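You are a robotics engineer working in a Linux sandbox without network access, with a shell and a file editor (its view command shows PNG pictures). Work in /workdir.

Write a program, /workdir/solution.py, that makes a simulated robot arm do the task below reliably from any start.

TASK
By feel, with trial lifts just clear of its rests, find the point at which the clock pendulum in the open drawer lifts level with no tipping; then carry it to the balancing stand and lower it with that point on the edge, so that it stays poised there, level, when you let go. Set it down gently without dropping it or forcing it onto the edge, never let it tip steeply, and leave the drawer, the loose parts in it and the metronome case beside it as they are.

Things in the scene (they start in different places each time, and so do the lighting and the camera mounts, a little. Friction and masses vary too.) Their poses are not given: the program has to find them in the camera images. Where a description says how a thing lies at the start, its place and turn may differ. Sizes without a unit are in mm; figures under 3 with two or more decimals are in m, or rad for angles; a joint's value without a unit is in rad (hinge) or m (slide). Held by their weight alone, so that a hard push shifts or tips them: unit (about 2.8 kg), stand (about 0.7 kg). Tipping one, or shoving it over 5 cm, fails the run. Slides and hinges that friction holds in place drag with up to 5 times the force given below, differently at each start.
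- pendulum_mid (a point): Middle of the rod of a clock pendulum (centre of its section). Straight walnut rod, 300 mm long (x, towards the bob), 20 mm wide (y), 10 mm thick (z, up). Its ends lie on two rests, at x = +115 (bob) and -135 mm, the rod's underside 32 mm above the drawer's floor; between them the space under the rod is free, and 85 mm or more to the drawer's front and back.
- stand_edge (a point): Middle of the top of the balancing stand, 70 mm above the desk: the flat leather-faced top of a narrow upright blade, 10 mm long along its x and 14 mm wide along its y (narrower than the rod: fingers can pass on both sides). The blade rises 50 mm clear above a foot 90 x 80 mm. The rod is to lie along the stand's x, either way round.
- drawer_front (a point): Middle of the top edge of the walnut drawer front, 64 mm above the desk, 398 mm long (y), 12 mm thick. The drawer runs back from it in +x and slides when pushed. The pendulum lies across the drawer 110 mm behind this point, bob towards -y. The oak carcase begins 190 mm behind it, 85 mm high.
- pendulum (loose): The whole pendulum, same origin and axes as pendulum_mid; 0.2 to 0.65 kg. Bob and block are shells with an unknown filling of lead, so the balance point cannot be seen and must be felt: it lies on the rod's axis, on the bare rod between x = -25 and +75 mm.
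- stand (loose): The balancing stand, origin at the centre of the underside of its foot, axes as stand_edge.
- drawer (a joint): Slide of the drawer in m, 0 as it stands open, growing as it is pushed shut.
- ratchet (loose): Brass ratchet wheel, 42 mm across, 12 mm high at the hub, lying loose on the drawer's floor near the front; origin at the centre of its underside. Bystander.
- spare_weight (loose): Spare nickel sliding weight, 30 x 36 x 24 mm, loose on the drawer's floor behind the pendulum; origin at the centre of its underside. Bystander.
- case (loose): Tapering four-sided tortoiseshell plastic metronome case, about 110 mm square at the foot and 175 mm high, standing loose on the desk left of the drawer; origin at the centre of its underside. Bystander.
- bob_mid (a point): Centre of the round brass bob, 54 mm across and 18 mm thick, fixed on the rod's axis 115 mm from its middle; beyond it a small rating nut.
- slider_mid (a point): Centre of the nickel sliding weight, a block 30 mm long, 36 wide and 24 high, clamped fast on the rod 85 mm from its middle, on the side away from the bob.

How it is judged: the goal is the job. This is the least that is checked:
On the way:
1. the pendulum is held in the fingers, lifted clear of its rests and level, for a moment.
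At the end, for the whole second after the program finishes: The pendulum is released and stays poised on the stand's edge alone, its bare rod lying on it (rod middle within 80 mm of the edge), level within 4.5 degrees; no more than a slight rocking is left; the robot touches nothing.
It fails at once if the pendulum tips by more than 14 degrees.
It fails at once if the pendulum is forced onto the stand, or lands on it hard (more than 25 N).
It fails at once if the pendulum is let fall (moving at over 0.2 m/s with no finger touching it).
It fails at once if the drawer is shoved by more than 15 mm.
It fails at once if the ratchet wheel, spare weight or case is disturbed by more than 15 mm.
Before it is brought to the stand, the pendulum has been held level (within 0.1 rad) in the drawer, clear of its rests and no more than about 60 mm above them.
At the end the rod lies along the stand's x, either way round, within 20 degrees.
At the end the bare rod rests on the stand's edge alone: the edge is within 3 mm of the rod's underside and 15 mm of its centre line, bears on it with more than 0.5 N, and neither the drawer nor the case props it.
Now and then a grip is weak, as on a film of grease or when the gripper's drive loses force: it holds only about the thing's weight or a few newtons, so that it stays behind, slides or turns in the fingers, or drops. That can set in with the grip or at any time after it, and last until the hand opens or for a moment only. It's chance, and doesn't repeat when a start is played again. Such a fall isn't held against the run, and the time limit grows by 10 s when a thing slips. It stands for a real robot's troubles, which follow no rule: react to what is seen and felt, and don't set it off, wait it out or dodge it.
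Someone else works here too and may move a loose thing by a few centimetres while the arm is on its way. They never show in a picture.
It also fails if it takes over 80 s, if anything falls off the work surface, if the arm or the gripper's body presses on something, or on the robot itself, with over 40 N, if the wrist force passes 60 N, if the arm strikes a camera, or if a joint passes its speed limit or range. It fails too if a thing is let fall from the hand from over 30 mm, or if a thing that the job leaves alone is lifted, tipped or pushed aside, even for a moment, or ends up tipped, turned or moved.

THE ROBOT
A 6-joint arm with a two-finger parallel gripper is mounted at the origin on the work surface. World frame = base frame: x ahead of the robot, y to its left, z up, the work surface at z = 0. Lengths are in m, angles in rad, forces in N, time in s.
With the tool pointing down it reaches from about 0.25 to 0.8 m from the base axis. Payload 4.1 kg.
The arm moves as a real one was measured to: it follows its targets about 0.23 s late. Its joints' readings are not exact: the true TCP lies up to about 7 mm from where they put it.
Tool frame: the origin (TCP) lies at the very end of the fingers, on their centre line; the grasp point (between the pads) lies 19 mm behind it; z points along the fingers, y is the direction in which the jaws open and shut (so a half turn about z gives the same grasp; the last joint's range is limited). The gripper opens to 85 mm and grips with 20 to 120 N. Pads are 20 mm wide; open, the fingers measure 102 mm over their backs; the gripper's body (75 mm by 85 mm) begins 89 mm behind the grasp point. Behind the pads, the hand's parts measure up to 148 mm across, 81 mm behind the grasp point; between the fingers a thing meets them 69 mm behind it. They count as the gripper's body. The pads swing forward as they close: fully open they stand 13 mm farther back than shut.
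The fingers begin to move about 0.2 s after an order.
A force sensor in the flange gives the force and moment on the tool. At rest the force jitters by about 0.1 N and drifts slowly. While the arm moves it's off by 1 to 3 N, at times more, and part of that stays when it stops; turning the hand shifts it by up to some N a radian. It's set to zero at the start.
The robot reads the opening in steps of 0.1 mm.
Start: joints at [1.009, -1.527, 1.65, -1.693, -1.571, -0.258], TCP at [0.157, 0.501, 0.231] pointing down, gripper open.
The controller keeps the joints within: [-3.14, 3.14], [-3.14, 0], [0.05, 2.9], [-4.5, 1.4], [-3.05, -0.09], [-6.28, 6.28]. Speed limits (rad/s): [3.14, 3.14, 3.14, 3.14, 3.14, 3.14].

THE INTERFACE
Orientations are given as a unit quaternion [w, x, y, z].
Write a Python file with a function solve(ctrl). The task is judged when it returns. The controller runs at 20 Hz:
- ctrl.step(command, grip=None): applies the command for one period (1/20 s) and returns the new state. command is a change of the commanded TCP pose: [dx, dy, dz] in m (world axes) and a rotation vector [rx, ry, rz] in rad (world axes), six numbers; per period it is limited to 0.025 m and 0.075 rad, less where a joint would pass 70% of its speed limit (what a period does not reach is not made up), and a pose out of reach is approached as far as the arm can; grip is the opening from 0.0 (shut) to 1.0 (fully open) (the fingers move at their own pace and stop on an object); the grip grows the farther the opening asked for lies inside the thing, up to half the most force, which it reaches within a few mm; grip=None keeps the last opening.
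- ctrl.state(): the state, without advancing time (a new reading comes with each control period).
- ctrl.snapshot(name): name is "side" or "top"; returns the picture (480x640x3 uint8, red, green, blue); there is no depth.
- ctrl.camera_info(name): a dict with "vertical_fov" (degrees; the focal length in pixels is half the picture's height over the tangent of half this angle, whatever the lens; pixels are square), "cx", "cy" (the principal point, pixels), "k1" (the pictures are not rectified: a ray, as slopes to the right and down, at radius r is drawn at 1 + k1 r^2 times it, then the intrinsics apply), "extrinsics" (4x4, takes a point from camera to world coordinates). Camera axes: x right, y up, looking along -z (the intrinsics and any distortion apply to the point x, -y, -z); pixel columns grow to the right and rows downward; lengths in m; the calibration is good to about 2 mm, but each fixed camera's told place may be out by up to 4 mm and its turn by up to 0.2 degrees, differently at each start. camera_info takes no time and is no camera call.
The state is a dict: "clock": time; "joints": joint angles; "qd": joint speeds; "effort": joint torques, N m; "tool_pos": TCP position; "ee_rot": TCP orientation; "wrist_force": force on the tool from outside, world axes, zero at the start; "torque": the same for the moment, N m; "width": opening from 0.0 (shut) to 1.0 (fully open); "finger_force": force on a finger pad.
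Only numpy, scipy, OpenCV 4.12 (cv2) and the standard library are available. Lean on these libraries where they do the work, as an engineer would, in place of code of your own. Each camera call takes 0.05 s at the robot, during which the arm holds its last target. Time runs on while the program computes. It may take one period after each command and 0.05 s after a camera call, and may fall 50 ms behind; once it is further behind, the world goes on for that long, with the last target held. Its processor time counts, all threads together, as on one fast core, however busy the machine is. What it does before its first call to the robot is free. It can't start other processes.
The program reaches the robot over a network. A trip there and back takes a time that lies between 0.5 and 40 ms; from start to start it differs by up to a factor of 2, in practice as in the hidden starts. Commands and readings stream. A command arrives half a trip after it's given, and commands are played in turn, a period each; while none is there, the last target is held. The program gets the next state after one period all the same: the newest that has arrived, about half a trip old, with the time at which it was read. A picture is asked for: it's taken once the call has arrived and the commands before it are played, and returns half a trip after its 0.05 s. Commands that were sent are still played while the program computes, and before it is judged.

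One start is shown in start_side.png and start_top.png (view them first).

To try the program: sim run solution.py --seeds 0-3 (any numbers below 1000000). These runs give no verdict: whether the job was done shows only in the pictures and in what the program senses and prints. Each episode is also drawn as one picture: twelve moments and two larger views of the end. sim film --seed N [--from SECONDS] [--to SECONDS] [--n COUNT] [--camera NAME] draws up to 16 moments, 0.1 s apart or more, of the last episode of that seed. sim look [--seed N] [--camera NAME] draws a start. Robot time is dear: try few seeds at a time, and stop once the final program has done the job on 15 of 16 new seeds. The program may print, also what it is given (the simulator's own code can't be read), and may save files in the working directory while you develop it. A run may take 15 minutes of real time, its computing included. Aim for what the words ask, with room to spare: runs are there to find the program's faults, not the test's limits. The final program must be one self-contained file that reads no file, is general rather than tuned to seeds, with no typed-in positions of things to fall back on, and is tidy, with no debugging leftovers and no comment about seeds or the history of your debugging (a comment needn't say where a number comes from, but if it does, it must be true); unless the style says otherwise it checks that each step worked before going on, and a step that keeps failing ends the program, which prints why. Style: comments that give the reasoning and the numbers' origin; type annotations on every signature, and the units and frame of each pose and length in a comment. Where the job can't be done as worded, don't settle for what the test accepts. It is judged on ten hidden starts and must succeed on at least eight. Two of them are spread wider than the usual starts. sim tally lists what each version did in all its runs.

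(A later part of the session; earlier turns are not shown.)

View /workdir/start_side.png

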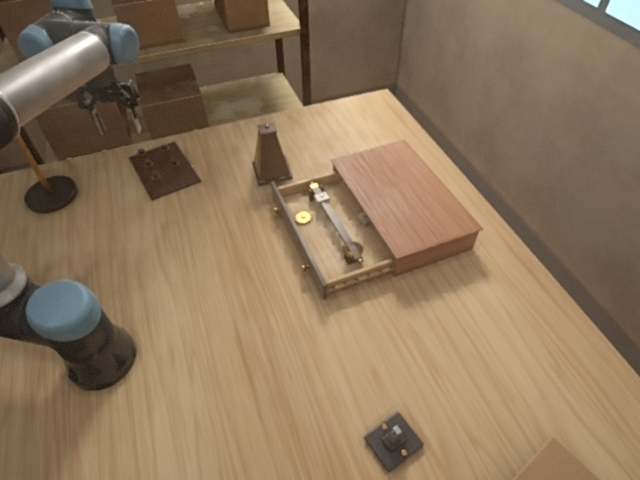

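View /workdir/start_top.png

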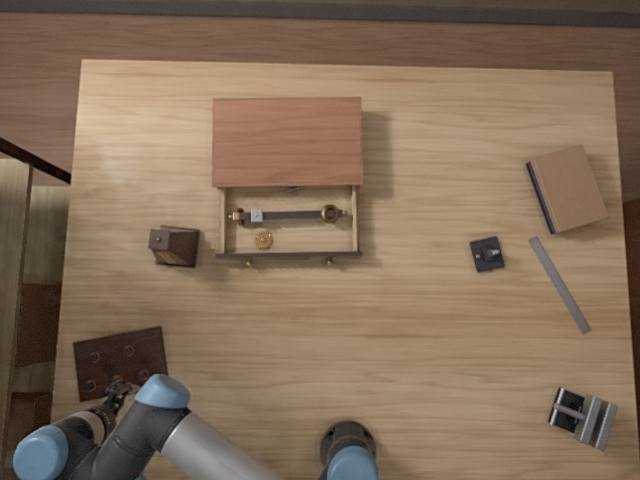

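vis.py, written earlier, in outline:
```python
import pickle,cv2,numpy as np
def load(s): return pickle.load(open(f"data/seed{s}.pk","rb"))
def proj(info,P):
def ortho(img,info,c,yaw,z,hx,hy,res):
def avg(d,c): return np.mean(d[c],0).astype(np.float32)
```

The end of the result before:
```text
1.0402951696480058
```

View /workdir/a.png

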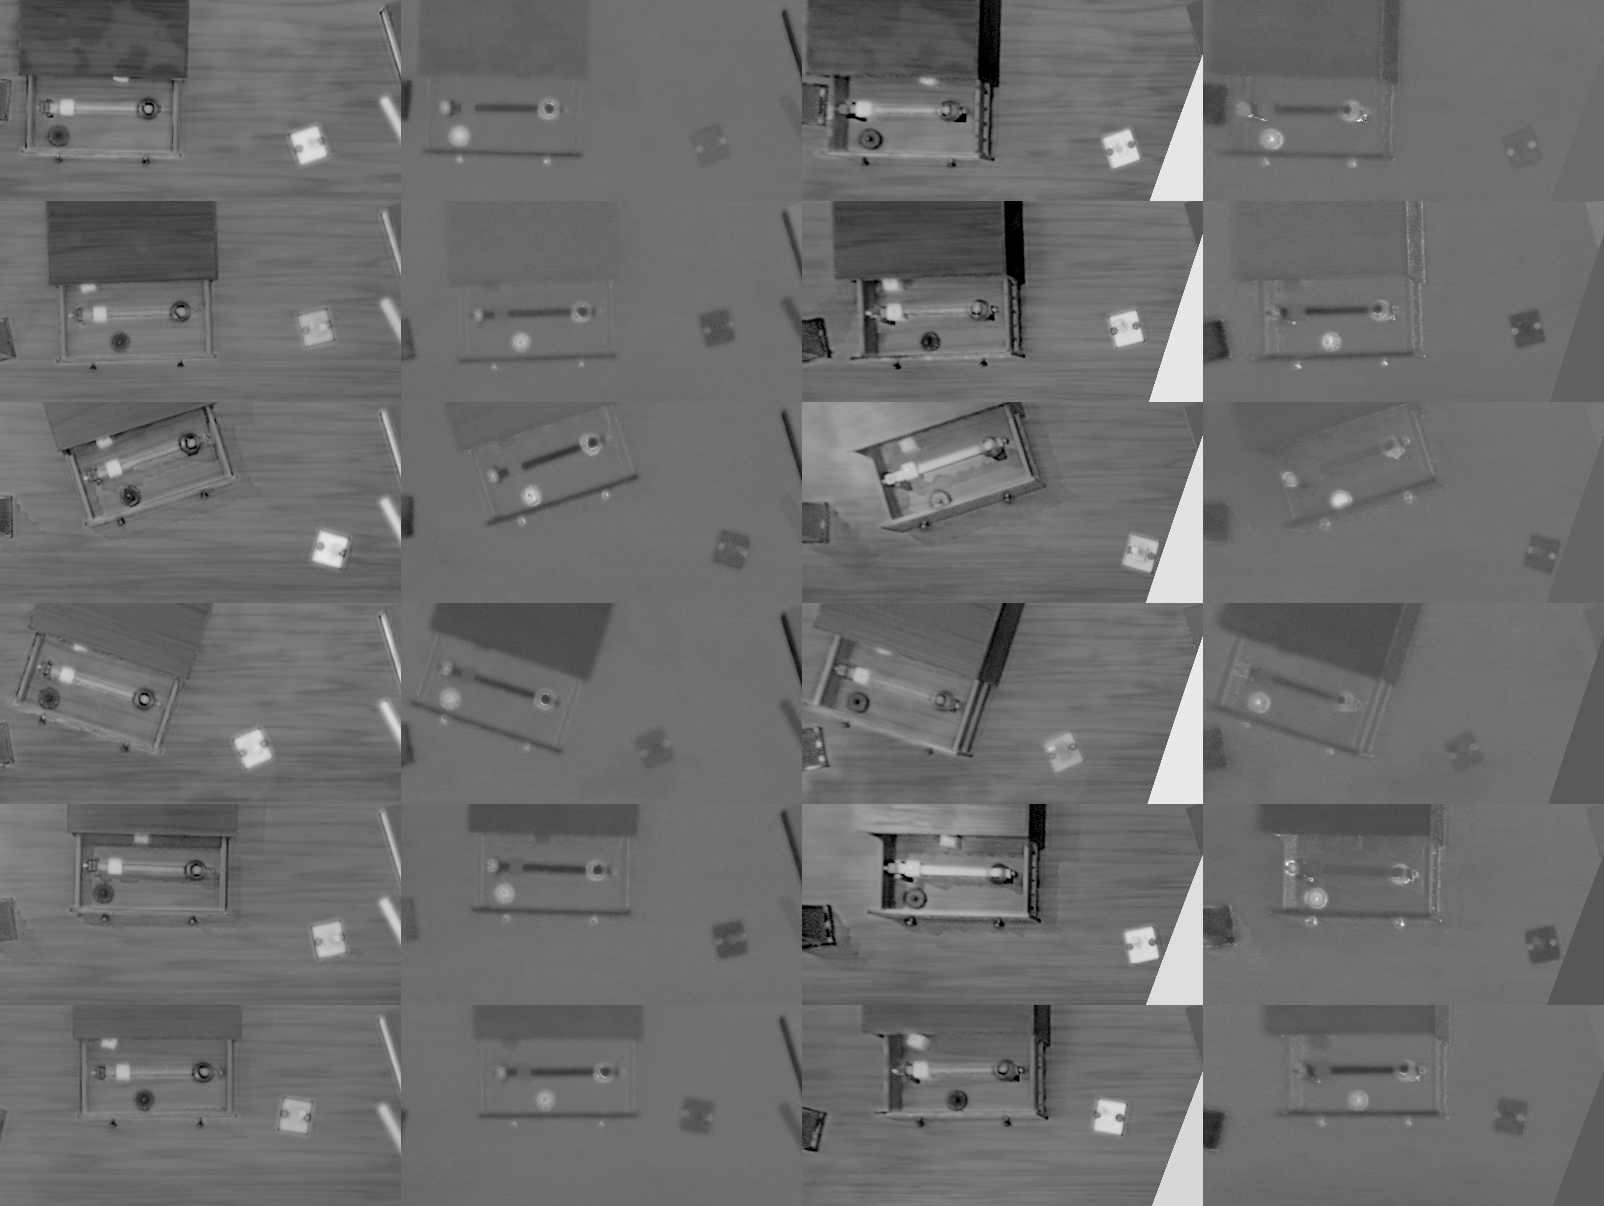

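```bash
cd /workdir; cat > per.py <<'E'
import cv2, numpy as np
from dataclasses import dataclass
from scipy.optimize import least_squares
from scipy.special import expit
cv2.setNumThreads(1)
Array=np.ndarray
def rot_z(a):
    c,s=np.cos(a),np.sin(a); return np.array([[c,-s,0],[s,c,0],[0,0,1.]])
class View:
    def __init__(self,img,info):
        self.pose=np.array(info["extrinsics"],float); self.f=img.shape[0]/2/np.tan(np.radians(info["vertical_fov"])/2)
        self.c=np.array([info["cx"],info["cy"]]); self.k1=info["k1"]
        self.rgb=img.astype(np.float32)
        l=np.log(self.rgb+8)
        self.chroma=np.dstack([l[...,2]-l[...,0],3*(l[...,1]-(l[...,0]+l[...,2])/2)])
    def project(self,P):
        p=(P-self.pose[:3,3])@self.pose[:3,:3]
        s=p[...,:2]/p[...,2:]*[-1,1]
        return self.c+self.f*s*(1+self.k1*(s*s).sum(-1,keepdims=True))
    def plan(self,xs,ys,z):
        X,Y=np.meshgrid(xs,ys); m=self.project(np.dstack([X,Y,np.full_like(X,z)])).astype(np.float32)
        return cv2.remap(self.chroma,m,None,cv2.INTER_LINEAR,borderMode=cv2.BORDER_REPLICATE)
def box(x,y,z): return np.array([[a,b,c] for a in x for b in y for c in z],float)
def disc(x,y,r,z,n=12):
    a=np.arange(n)*2*np.pi/n; r=r*1.02
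    return np.array([[x+r*np.cos(t),y+r*np.sin(t),h] for t in a for h in z])
@dataclass
class Part:
    pts:Array; tint:tuple
PEND=[Part(box((-.15,.15),(-.01,.01),(-.005,.005)),(.2,-.25)),
      Part(disc(.115,0,.027,(-.005,.005)),(-.2,.25)),
      Part(disc(.115,0,.013,(.009,)),(.1,-.2)),
      Part(box((-.1,-.07),(-.018,.018),(-.012,.012)),(.4,-.05)),
      Part(box((-.152,-.134),(-.011,.011),(-.007,.007)),(-.15,.15))]
STAND=[Part(box((-.045,.045),(-.04,.04),(0,.01)),(.55,-.1)),
       Part(disc(0,.03,.006,(.013,)),(0,.1)),Part(disc(0,-.03,.006,(.013,)),(0,.1))]
RES=.004
def search(view,parts,z,lo,hi,yaws):
    xs,ys=np.arange(lo[0],hi[0],RES),np.arange(lo[1],hi[1],RES)
    plan=view.plan(xs,ys,z)
    plan=plan-cv2.blur(plan,(15,15))
    n=int(max(np.hypot(*p.pts[:,:2].T).max() for p in parts)/RES)+4
    best=(-1,None)
    energy=(plan**2).sum(2)
    for yaw in yaws:
        t=np.zeros((2*n+1,2*n+1,2),np.float32); m=np.zeros(t.shape[:2],np.uint8)
        for p in parts:
            poly=cv2.convexHull(np.round(((p.pts@rot_z(yaw).T)[:,:2]/RES+n)*16).astype(np.int32))
            cv2.fillConvexPoly(t,poly,p.tint,shift=4); cv2.fillConvexPoly(m,poly,1,shift=4)
        m=cv2.dilate(m,np.ones((7,7),np.uint8)).astype(np.float32)
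        t=cv2.GaussianBlur(t,(3,3),0); t=(t-cv2.blur(t,(15,15)))*m[...,None]
        num=sum(cv2.filter2D(plan[...,k],-1,t[...,k]) for k in range(2))
        tt=(t*t).sum()
        sc=num/np.sqrt((np.maximum(cv2.filter2D(energy,-1,m),0)+.1*tt)*tt)
        r,c=np.unravel_index(sc.argmax(),sc.shape)
        if sc[r,c]>best[0]: best=(sc[r,c],np.array([xs[c],ys[r],z,yaw]))
    return best
E
cat > t1.py <<'E'
from vis import load
from per import *
import time,pickle
out={}
for s in range(20):
    d=load(s); t=time.process_time(); r=[]
    for k in ("top","side"):
        v=View(d[k][0],d[k+"_info"])
        a=search(v,PEND,.045,(.2,-.6),(.9,.6),np.radians(np.arange(0,360,5)))
        b=search(v,STAND,.01,(.2,-.6),(.9,.6),np.radians(np.arange(-90,90,7.5)))
        r+=[a,b]
    out[s]=r
    print(s,*[f"{x[0]:.2f} {np.round(x[1][:2],3)} {np.degrees(x[1][3]):.0f} |" for x in r],round(time.process_time()-t,2))
pickle.dump(out,open("coarse.pk","wb"))
E
python3 t1.py
```

```text
0 0.72 [0.548 0.196] 270 | 0.65 [ 0.46  -0.336] 22 | 0.46 [0.548 0.212] 270 | 0.73 [ 0.456 -0.336] 22 | 1.55
1 0.67 [0.544 0.248] 290 | 0.63 [ 0.464 -0.288] 22 | 0.54 [0.548 0.26 ] 290 | 0.71 [ 0.468 -0.292] 22 | 1.54
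2 0.63 [0.532 0.084] 240 | 0.65 [ 0.564 -0.328] 7 | 0.54 [0.54 0.1 ] 240 | 0.75 [ 0.568 -0.324] 7 | 1.54
3 0.65 [0.656 0.116] 250 | 0.65 [ 0.54  -0.172] -7 | 0.56 [0.656 0.128] 250 | 0.68 [ 0.54  -0.168] -7 | 1.54
4 0.71 [0.616 0.108] 260 | 0.63 [ 0.588 -0.164] 0 | 0.54 [0.616 0.116] 260 | 0.66 [ 0.588 -0.168] 0 | 1.52
5 0.66 [0.516 0.18 ] 265 | 0.57 [ 0.472 -0.364] -7 | 0.48 [0.52 0.2 ] 265 | 0.69 [ 0.472 -0.36 ] -7 | 1.49
6 0.67 [0.54  0.112] 270 | 0.45 [ 0.504 -0.352] 7 | 0.51 [0.548 0.132] 275 | 0.64 [ 0.508 -0.344] 15 | 1.49
7 0.59 [0.584 0.108] 245 | 0.59 [ 0.564 -0.404] -22 | 0.53 [0.584 0.124] 245 | 0.70 [ 0.564 -0.396] -22 | 1.47
8 0.63 [0.644 0.14 ] 280 | 0.55 [ 0.504 -0.428] -22 | 0.51 [0.648 0.152] 280 | 0.62 [ 0.504 -0.42 ] -22 | 1.47
9 0.68 [0.68  0.084] 290 | 0.64 [ 0.456 -0.388] -15 | 0.40 [0.676 0.096] 290 | 0.68 [ 0.448 -0.384] -15 | 1.59
10 0.66 [0.616 0.2  ] 255 | 0.62 [ 0.46  -0.192] 22 | 0.43 [0.612 0.22 ] 255 | 0.57 [ 0.456 -0.184] 22 | 1.66
11 0.64 [0.544 0.052] 270 | 0.62 [ 0.556 -0.412] 0 | 0.55 [0.552 0.064] 270 | 0.72 [ 0.564 -0.408] 0 | 1.68
12 0.64 [0.588 0.116] 270 | 0.66 [ 0.592 -0.2  ] 0 | 0.50 [0.588 0.128] 275 | 0.74 [ 0.592 -0.204] 0 | 1.71
13 0.68 [0.656 0.076] 270 | 0.57 [ 0.484 -0.388] 7 | 0.44 [0.548 0.18 ] 270 | 0.75 [ 0.476 -0.388] 7 | 1.63
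14 0.61 [ 0.564 -0.024] 285 | 0.59 [ 0.636 -0.312] 7 | 0.41 [0.432 0.048] 285 | 0.69 [ 0.64  -0.312] 7 | 1.67
15 0.66 [0.576 0.272] 260 | 0.56 [ 0.568 -0.376] -7 | 0.45 [0.576 0.292] 260 | 0.72 [ 0.568 -0.376] -7 | 1.63
16 0.66 [0.684 0.152] 285 | 0.55 [ 0.488 -0.204] 22 | 0.42 [0.572 0.188] 285 | 0.66 [ 0.492 -0.204] 22 | 1.49
17 0.71 [0.652 0.056] 270 | 0.50 [ 0.548 -0.304] -7 | 0.55 [0.66  0.064] 270 | 0.68 [ 0.552 -0.3  ] -7 | 1.49
18 0.68 [0.584 0.184] 280 | 0.65 [ 0.42  -0.372] -15 | 0.45 [0.452 0.276] 280 | 0.74 [ 0.42  -0.368] -15 | 1.54
19 0.71 [0.544 0.268] 270 | 0.60 [ 0.552 -0.34 ] 15 | 0.48 [0.54 0.28] 270 | 0.72 [ 0.548 -0.34 ] 15 | 1.54
```

```bash
cd /workdir; cat >> per.py <<'E'
def place(pts,pose): return pts@rot_z(pose[3]).T+pose[:3]
def cover(px,outline):
    hull=outline[cv2.convexHull(outline.astype(np.float32),returnPoints=False)[:,0]]
    e=np.roll(hull,-1,0)-hull; n=np.c_[-e[:,1],e[:,0]]/np.linalg.norm(e,axis=1)[:,None]
    return expit((px@n.T-(hull*n).sum(1)).min(1)/.35)
class Patch:
    def __init__(self,view,parts,pose,lum=.3,margin=4):
        self.view,self.parts=view,parts
        m=np.zeros(view.rgb.shape[:2],np.uint8)
        for p in parts: cv2.fillConvexPoly(m,cv2.convexHull(np.round(view.project(place(p.pts,pose))).astype(np.int32)),1)
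        m=cv2.dilate(m,np.ones((2*margin+1,)*2,np.uint8))
        r,c=np.nonzero(m); self.px=np.c_[c,r].astype(float)
        self.val=view.rgb[r,c]; self.val=self.val/self.val.mean()
        self.W=np.array([[-1,0,1],[-1,2,-1],[lum,lum,lum]]).T*1.
        self.val=self.val@self.W
    def resid(self,pose,parts=None):
        A=np.ones((len(self.px),1))
        for p in parts or self.parts:
            a=cover(self.px,self.view.project(place(p.pts,pose)))[:,None]
            A=np.hstack([A*(1-a),a])
        self.col=np.linalg.solve(A.T@A+1e-3*np.eye(A.shape[1]),A.T@self.val)
        return (self.val-A@self.col).ravel()
def fit(views,parts,pose,free,**kw):
    pose=pose.copy()
    for it in range(2):
        ps=[Patch(v,parts,pose,**kw) for v in views]
        def f(x):
            q=pose.copy(); q[free]+=(x-1)*np.array([.01,.01,.01,.1])[free]
            return np.concatenate([p.resid(q) for p in ps])
        r=least_squares(f,np.ones(len(free)),loss="soft_l1",f_scale=.1,diff_step=.02,xtol=3e-3,max_nfev=15)
        pose[free]+=(r.x-1)*np.array([.01,.01,.01,.1])[free]
    return pose,1-(r.fun**2).sum()/sum(((p.val-p.val.mean(0))**2).sum() for p in ps)
def show(view,parts,pose,z=6,half=(70,70)):
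    c=view.project(pose[:3]); M=np.array([[z,0,z*(half[0]-c[0])],[0,z,z*(half[1]-c[1])]])
    im=cv2.warpAffine(np.clip(view.rgb*1.3,0,255).astype(np.uint8),M,(2*half[0]*z,2*half[1]*z),flags=cv2.INTER_CUBIC)
    for p in parts:
        q=view.project(place(p.pts,pose))@M[:,:2].T+M[:,2]
        cv2.polylines(im,[cv2.convexHull(np.round(q).astype(np.int32))],True,(0,255,0),1)
    return im[...,::-1]
STAND=[Part(box((-.045,.045),(-.04,.04),(0,.01)),(.55,-.1)),
       Part(disc(0,.03,.006,(.01,.015),8),(0,.1)),Part(disc(0,-.03,.006,(.01,.015),8),(0,.1)),
       Part(box((-.005,.005),(-.007,.007),(.02,.07)),(.4,-.1)),Part(box((-.005,.005),(-.007,.007),(.066,.07)),(.4,-.1))]
E
cat > t2.py <<'E'
from vis import load
from per import *
import time,pickle
np.set_printoptions(precision=1,suppress=True,linewidth=200)
co=pickle.load(open("coarse.pk","rb")); A=[];B=[];Z=[]
u=np.array([1e3,1e3,1e3,57.3])
for s in range(20):
    d=load(s); t=time.process_time()
    vs=[View(d[k][0],d[k+"_info"]) for k in("top","side")]
    p=co[s][0][1].copy(); p[2]=.058; p,q=fit(vs[:1],PEND,p,[0,1,3])
    p2,q2=fit(vs[1:],PEND,p,[0,1,3]); p3,_=fit(vs,PEND,p,[0,1,2,3])
    a=co[s][1][1].copy(); a[2]=0; a,qa=fit(vs[:1],STAND,a,[0,1,3]); a2,qb=fit(vs[1:],STAND,a,[0,1,3])
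    print(s,p*u,(p2-p)*u,f"{q:.2f} {q2:.2f} z {p3[2]*1e3:.1f}|",a*u,(a2-a)*u,f"{qa:.2f} {qb:.2f}",round(time.process_time()-t,2))
    Z.append(np.r_[(p2-p)*u,(a2-a)*u,p3[2]*1e3])
    if s<6: A.append(np.hstack([show(vs[0],PEND,p,5,(70,25)),show(vs[0],STAND,a,5,(25,25)),show(vs[1],STAND,a2,4,(31,31))[:248].repeat(1,0)[np.r_[0:248,0,0]]])); B.append(show(vs[1],PEND,p2,5,(45,55)))
print(np.mean(Z,0),np.std(Z,0))
cv2.imwrite("a.png",np.vstack(A)); cv2.imwrite("b.png",np.vstack([np.hstack(B[:3]),np.hstack(B[3:])]))
E
python3 t2.py
```

View /workdir/a.png

View /workdir/b.png

```text
0 [549.6 196.1  58.  269.1] [-7.4 -4.9  0.   0.4] 0.72 0.40 z 49.5| [ 459.7 -332.8    0.    19.3] [-4.5 -2.2  0.   0.3] 0.90 0.87 1.23
1 [543.1 248.2  58.  288.8] [  0.8 -12.4   0.   -1.1] 0.59 0.36 z 45.5| [ 461.5 -285.2    0.    24.6] [ 4.9 -8.5  0.  -0.1] 0.88 0.81 1.2
2 [532.4  87.3  58.  241.2] [2.6 0.3 0.  0.8] 0.73 0.44 z 57.2| [ 565.2 -328.3    0.     8.4] [2.7 4.2 0.  0.1] 0.94 0.90 0.85
3 [652.5 117.1  58.  248.9] [-1.2 -3.1  0.   0. ] 0.76 0.49 z 54.2| [ 539.6 -171.1    0.    -7.3] [-0.4  1.2  0.  -0.5] 0.94 0.90 1.07
4 [611.9 107.6  58.  258.3] [-3.  -8.3  0.   0.4] 0.75 0.42 z 48.2| [ 588.5 -164.8    0.     3.5] [-1.5 -6.   0.   0.1] 0.93 0.88 1.12
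5 [515.7 178.6  58.  264.2] [-1.3  1.   0.   0.3] 0.53 0.23 z 58.2| [ 470.4 -362.9    0.    -5.4] [ 0.9  0.1  0.  -0.1] 0.90 0.81 0.83
6 [539.9 114.9  58.  272. ] [ 3.4  1.8  0.  -0.7] 0.74 0.44 z 63.6| [ 506.8 -351.9    0.    14.1] [3.2 4.1 0.  0.1] 0.92 0.89 1.11
7 [580.6 108.9  58.  243.5] [-0.6  0.3  0.  -0.2] 0.72 0.40 z 58.9| [ 565.2 -401.4    0.   -21.8] [-2.7  2.6  0.  -0.1] 0.95 0.87 0.89
8 [642.4 140.7  58.  278.2] [-3.3 -5.   0.   0.1] 0.75 0.44 z 49.7| [ 504.5 -422.1    0.   -23.5] [-0.3  0.5  0.  -0.1] 0.94 0.90 0.9
9 [678.   84.6  58.  288.4] [-8.9 -3.6  0.  -0.5] 0.60 0.38 z 46.7| [ 453.1 -389.6    0.   -15.6] [-6.9 -0.1  0.   0.5] 0.85 0.80 1.31
10 [612.6 199.9  58.  252.6] [-4.5  2.5  0.   0.5] 0.70 0.42 z 63.1| [ 458.2 -188.6    0.    24. ] [-4.1  2.3  0.   0.2] 0.91 0.83 1.11
11 [541.6  52.6  58.  271.6] [ 4.7 -1.1  0.  -0.4] 0.70 0.44 z 60.0| [ 557.8 -411.6    0.     0.7] [5.7 0.5 0.  0.3] 0.91 0.83 0.99
12 [586.3 115.   58.  272.3] [-3.4 -0.6  0.  -1.1] 0.56 0.28 z 54.5| [ 590.1 -202.9    0.     5. ] [ 1.  -0.7  0.   0.4] 0.81 0.61 1.14
13 [656.2  77.5  58.  267. ] [-4.7 -6.6  0.   0.6] 0.56 0.44 z 45.3| [ 483.9 -385.5    0.    11.8] [-8.9 -4.4  0.   0.3] 0.91 0.75 1.66
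14 [562.  -19.4  58.  287.6] [ 1.8 -6.6  0.  -0.3] 0.65 0.30 z 50.9| [ 636.9 -312.8    0.    11.3] [ 0.3 -4.9  0.  -0.4] 0.88 0.69 1.37
15 [572.7 272.5  58.  256.4] [-2.9 -3.8  0.   0.4] 0.49 0.24 z 53.6| [ 566.6 -376.1    0.    -4.4] [-2.5 -2.6  0.   0. ] 0.89 0.70 1.2
16 [681.3 154.   58.  284.4] [ 3.4 -0.1  0.  -0.9] 0.57 0.15 z 58.3| [ 487.4 -209.1    0.    20.4] [ 4.4 -1.2  0.   0.6] 0.88 0.71 0.82
17 [651.7  58.1  58.  270.6] [ 0.6 -6.6  0.  -0.1] 0.67 0.46 z 52.3| [ 547.4 -299.2    0.    -9.4] [ 4.1 -5.6  0.  -0.1] 0.95 0.87 1.09
18 [582.  183.8  58.  282.3] [-2.1  2.9  0.  -0.7] 0.56 0.25 z 57.6| [ 418.4 -371.4    0.   -15.2] [-1.4 -0.9  0.  -0.6] 0.82 0.71 0.77
19 [541.8 265.3  58.  271.4] [-4.9 -3.3  0.  -0.2] 0.62 0.29 z 50.2| [ 552.5 -342.3    0.    16.5] [-4.7 -2.7  0.  -0.2] 0.93 0.82 1.22
[-1.5 -2.9  0.  -0.1 -0.5 -1.2  0.   0.  53.9] [3.6 3.9 0.  0.6 3.9 3.3 0.  0.3 5.5]
```

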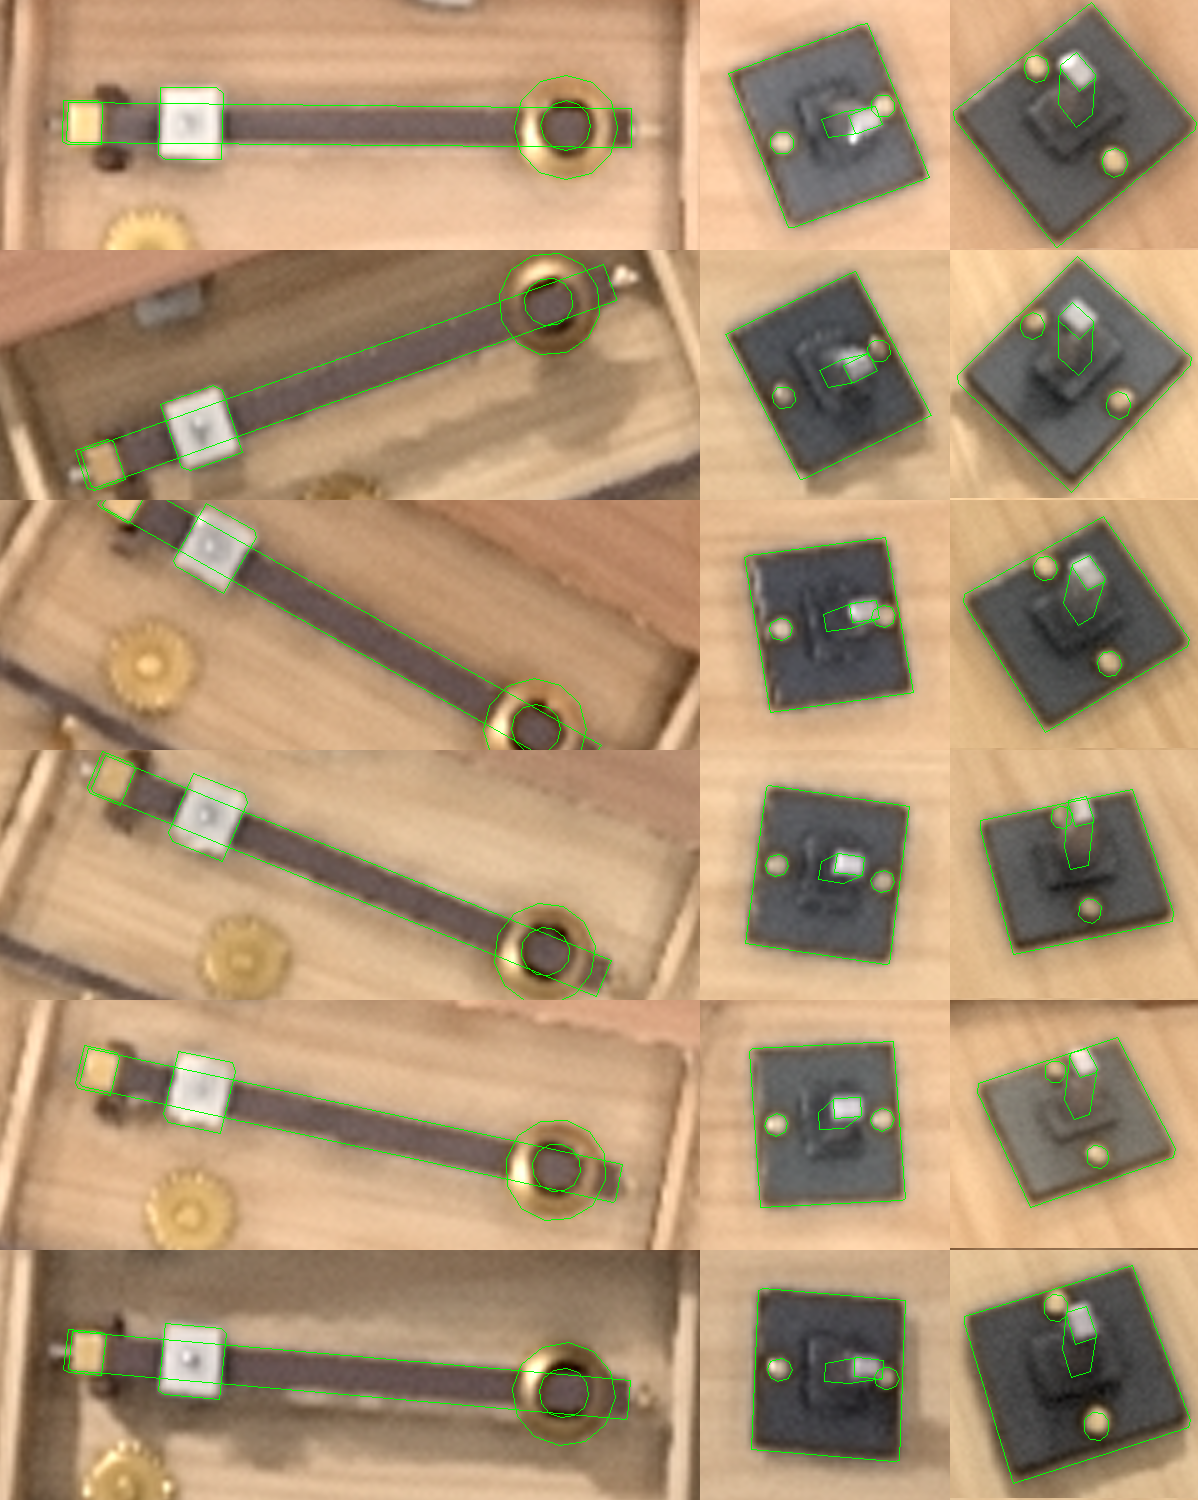

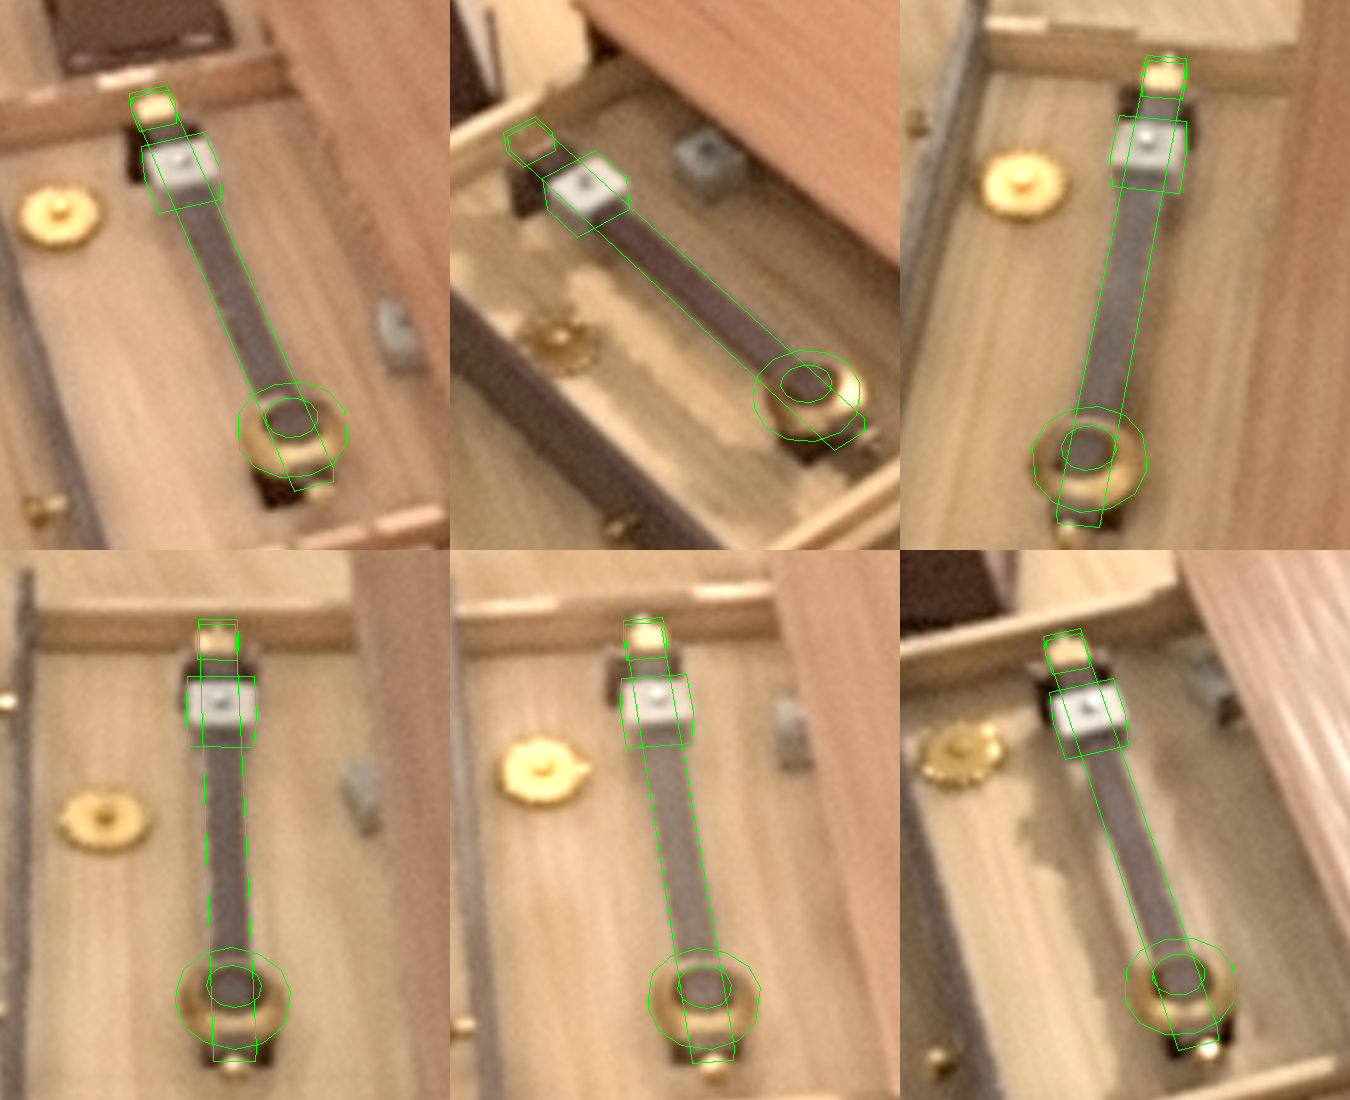

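```bash
cd /workdir; cat > mot.py <<'E'
from scipy.spatial.transform import Rotation as Rot
import pickle
def down(yaw,pitch=0.): return Rot.from_euler("z",yaw)*Rot.from_euler("y",pitch)*Rot.from_euler("x",np.pi)
class Arm:
    def __init__(s,ctrl):
        s.c=ctrl; st=ctrl.state(); s.p=np.array(st["tool_pos"]); s.R=Rot.from_quat(st["ee_rot"],scalar_first=True); s.log=[]; s.tag=""; s.st=st; s.pics={}
    def step(s,p=None,R=None,grip=None):
        p=s.p if p is None else p; R=s.R if R is None else R
        s.st=s.c.step(np.r_[p-s.p,(R*s.R.inv()).as_rotvec()],grip); s.p=np.array(p); s.R=R
        s.log.append(dict(s.st,cmd=s.p,tag=s.tag)); return s.st
    def move(s,p,R=None,v=.25,w=1.,tmin=.3):
        R=s.R if R is None else R; p0,R0=s.p,s.R; rv=(R*R0.inv()).as_rotvec(); p=np.array(p)
        n=int(max(tmin,1.5*np.linalg.norm(p-p0)/v,1.5*np.linalg.norm(rv)/w)*20)+1
        for i in range(1,n+1):
            u=i/n; u=u*u*(3-2*u); s.step(p0+u*(p-p0),Rot.from_rotvec(u*rv)*R0)
    def wait(s,t,grip=None,tag=None):
        old=s.tag
        if tag: s.tag=tag
        for i in range(int(t*20)): s.step(grip=grip)
        s.tag=old
    def look(s,name):
        r=[(s.c.snapshot(k),s.c.camera_info(k)) for k in("top","side")]; s.pics[name]=(r,s.st); return [View(*x) for x in r]
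E
cat per.py mot.py > e1.py; cat >> e1.py <<'E'
def solve(ctrl):
    a=Arm(ctrl)
    try: run(a)
    finally: pickle.dump((a.log,a.pics),open("log.pk","wb"))
def run(a):
    vs=a.look("start")
    p=search(vs[0],PEND,.055,(.2,-.6),(.9,.6),np.radians(np.arange(200,340,5)))[1]
    s=search(vs[0],STAND,.01,(.2,-.6),(.9,.6),np.radians(np.arange(-90,90,7.5)))[1]; s[2]=0
    p=np.mean([fit([v],PEND,p,[0,1,3])[0] for v in vs],0); s=np.mean([fit([v],STAND,s,[0,1,3])[0] for v in vs],0)
    print(p,s,a.st["clock"])
    ax=rot_z(p[3])[:,0]; g=p[:3]+.025*ax; R=down(p[3]-np.pi)
    a.wait(3,tag="rest",grip=.55)
    a.move([*g[:2],.23],R); a.wait(.4); a.look("hi"); a.move([*g[:2],.11]); a.wait(.5); a.look("hover")
    a.move([*g[:2],.043],v=.06); a.wait(1.5,tag="open")
    a.wait(1.5,grip=0,tag="close"); a.wait(1,tag="closed")
    for k in range(2):
        a.move(a.p+[0,0,.008],v=.02); a.wait(2,tag="up")
        a.move(a.p-[0,0,.008],v=.02); a.wait(1,tag="dn")
        a.wait(2,grip=.4,tag="opened")
        a.move(a.p+ax*(.015 if k==0 else -.015),v=.03); a.wait(1,tag="open2"); a.wait(2,grip=0,tag="close2")
    a.move(a.p+[0,0,.008],v=.02); a.wait(2,tag="up"); a.look("lifted")
    a.move(a.p+[0,0,.08],v=.1); a.wait(1,tag="high")
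    a.move([*s[:2],a.p[2]],down(s[3]),v=.2,w=.7); a.wait(1,tag="over")
    a.move([*s[:2],.082],v=.05); a.wait(1.5,tag="near"); a.look("near")
    f0=np.mean([l["wrist_force"][2] for l in a.log[-10:]]); a.tag="desc"
    for i in range(150):
        st=a.step(a.p-[0,0,.00025])
        if st["wrist_force"][2]-f0>3: break
    a.wait(2,tag="touch"); a.look("touch")
    a.move(a.p+[0,0,.004],v=.01); a.wait(1.5,tag="off")
E
cat > pl.py <<'E'
import pickle,numpy as np,cv2,sys
from scipy.spatial.transform import Rotation as Rot
log,pics=pickle.load(open(sys.argv[1],"rb"))
t0,t1=(float(x) for x in sys.argv[2:4]) if len(sys.argv)>2 else (0,99)
log=[l for l in log if t0<=l["clock"]<=t1]
t=np.array([l["clock"] for l in log]); R=Rot.from_quat([l["ee_rot"] for l in log],scalar_first=True)
F=R.inv().apply([l["wrist_force"] for l in log]); M=R.inv().apply([l["torque"] for l in log])
S=[("Ftool",F),("Mtool",M),("z err mm",np.array([(l["tool_pos"]-l["cmd"]).clip(-.003,.003)*1e3 for l in log])),("z",np.array([[l["tool_pos"][2]*1e3] for l in log]).clip(0,100)),("w,ff",np.array([[l["width"]*85,l["finger_force"]] for l in log]))]
W,H=1700,270; out=[]
for n,y in S:
    im=np.full((H,W,3),255,np.uint8); lo,hi=y.min(),y.max()+1e-9
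    X=lambda v:(v-t[0])/(t[-1]-t[0])*(W-70)+65; Y=lambda v:H-15-(v-lo)/(hi-lo)*(H-30)
    for v in np.linspace(lo,hi,7): cv2.line(im,(60,int(Y(v))),(W,int(Y(v))),(220,)*3); cv2.putText(im,f"{v:.3f}",(0,int(Y(v))),0,.4,(0,0,0))
    for v in np.arange(np.ceil(t[0]),t[-1],2): cv2.line(im,(int(X(v)),0),(int(X(v)),H),(230,)*3); cv2.putText(im,f"{v:.0f}",(int(X(v)),H-2),0,.4,(0,0,0))
    for k in range(y.shape[1]): cv2.polylines(im,[np.c_[X(t),Y(y[:,k])].astype(np.int32)],False,[(0,0,255),(0,160,0),(255,0,0)][k],1,cv2.LINE_AA)
    cv2.putText(im,n,(80,14),0,.5,(0,0,0)); out.append(im)
cv2.imwrite("a.png",np.vstack(out))
import itertools
np.set_printoptions(precision=4,suppress=True,linewidth=200)
for tag,g in itertools.groupby(range(len(log)),lambda i:log[i].get("tag")):
    g=list(g)
    if tag: i=g[len(g)//2:]; print(f"{tag:7s}{t[g[0]]:5.1f}",F[i].mean(0).round(2),M[i].mean(0),"sd",F[i].std(0).mean().round(2),M[i].std(0).mean().round(4),log[g[-1]]["tool_pos"],round(log[g[-1]]["width"]*85,1))
E
sim run e1.py --seeds 0; cp log.pk log0.pk; python3 pl.py log0.pk; ls pics
```

View /workdir/a.png

```text
seed 0: ran (56.19 s, 0.64 s of it while the program computed)
  peaks (forces smoothed over 0.04 s; joint_speed as a share of its limit): {'wrist_N': 9.76, 'joint_speed': 0.2}
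  printed:
    [0.54650311 0.19518568 0.055      4.69988685] [ 0.45739294 -0.33392202  0.          0.33841542] 0.0
seed 0 drawn, picture: /workdir/pics/film_23_0.png
1 run
rest     0.8 [0.08 0.05 0.03] [-0.0038  0.0017  0.0008] sd 0.11 0.0092 [0.157  0.5009 0.2312] 46.8
open    10.5 [ 0.19 -2.67 -0.34] [ 0.0876 -0.0008 -0.0045] sd 0.12 0.0099 [0.5462 0.1702 0.043 ] 46.8
close   12.0 [ 0.05 -3.72 -5.04] [ 0.4532 -0.0363  0.0096] sd 0.12 0.0087 [0.5464 0.1702 0.0434] 15.7
closed  13.5 [ 0.04 -3.82 -5.12] [ 0.4503 -0.0421  0.0139] sd 0.1 0.0097 [0.5464 0.1702 0.0434] 15.7
up      15.2 [ 0.08 -2.63  4.44] [ 0.0712  0.068  -0.0043] sd 0.12 0.0084 [0.5459 0.1702 0.0506] 15.7
dn      17.8 [-0.07 -5.35 -6.15] [ 0.916  -0.1081  0.0103] sd 0.16 0.0158 [0.5463 0.1702 0.0433] 15.7
opened  18.8 [ 0.32 -2.44 -0.18] [ 0.0831  0.0002 -0.0039] sd 0.14 0.0085 [0.5462 0.1702 0.043 ] 34.1
open2   21.6 [ 0.63 -2.5   0.02] [0.0789 0.0091 0.0011] sd 0.11 0.0093 [0.546  0.1552 0.043 ] 34.1
close2  22.6 [ 0.17 -4.04 -4.76] [ 0.491  -0.0637 -0.0006] sd 0.14 0.008 [0.5462 0.1552 0.0433] 15.7
up      25.2 [ 0.2  -2.57  4.27] [ 0.0702  0.0107 -0.0024] sd 0.13 0.0069 [0.5457 0.1552 0.0506] 15.7
dn      27.9 [-0.   -5.44 -5.77] [ 0.8463 -0.0815 -0.0064] sd 0.13 0.0118 [0.5461 0.1552 0.0433] 15.7
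opened  28.9 [ 0.15 -2.73 -0.22] [ 0.0874 -0.004  -0.0063] sd 0.14 0.0095 [0.546  0.1552 0.043 ] 34.1
open2   31.6 [ 0.06 -2.41 -0.18] [ 0.0779 -0.0056 -0.0063] sd 0.13 0.0096 [0.5462 0.1702 0.043 ] 34.1
close2  32.6 [-0.21 -4.1  -5.  ] [ 0.5439 -0.0751  0.0166] sd 0.14 0.0089 [0.5464 0.1702 0.0433] 15.7
up      35.3 [-0.02 -2.64  4.37] [ 0.0737  0.0659 -0.0081] sd 0.14 0.0084 [0.5459 0.1702 0.0506] 15.7
high    38.6 [ 0.49 -2.61  4.34] [ 0.0665  0.0841 -0.0022] sd 0.12 0.0081 [0.5459 0.1702 0.1306] 15.7
over    43.5 [4.35 6.37 4.23] [-0.2361  0.2214  0.0579] sd 0.13 0.0075 [ 0.4572 -0.3337  0.1306] 15.7
near    46.0 [4.23 6.37 3.97] [-0.2391  0.2207  0.0531] sd 0.11 0.0089 [ 0.4572 -0.3337  0.0816] 15.7
desc    47.6 [4.36 6.34 3.81] [-0.2317  0.2182  0.058 ] sd 0.38 0.0295 [ 0.4572 -0.3337  0.0676] 15.7
touch   50.7 [ 3.02  3.58 -9.29] [ 0.6172 -0.2003  0.0663] sd 0.13 0.0092 [ 0.4576 -0.3341  0.0674] 15.7
desc    52.8 [4.4  6.48 3.57] [-0.2699  0.2335  0.0546] sd 0.55 0.0329 [ 0.4572 -0.3337  0.0691] 15.7
off     53.4 [4.22 6.42 4.23] [-0.2418  0.2181  0.0565] sd 0.14 0.0073 [ 0.4572 -0.3337  0.0704] 15.7
film_23_0.png
```

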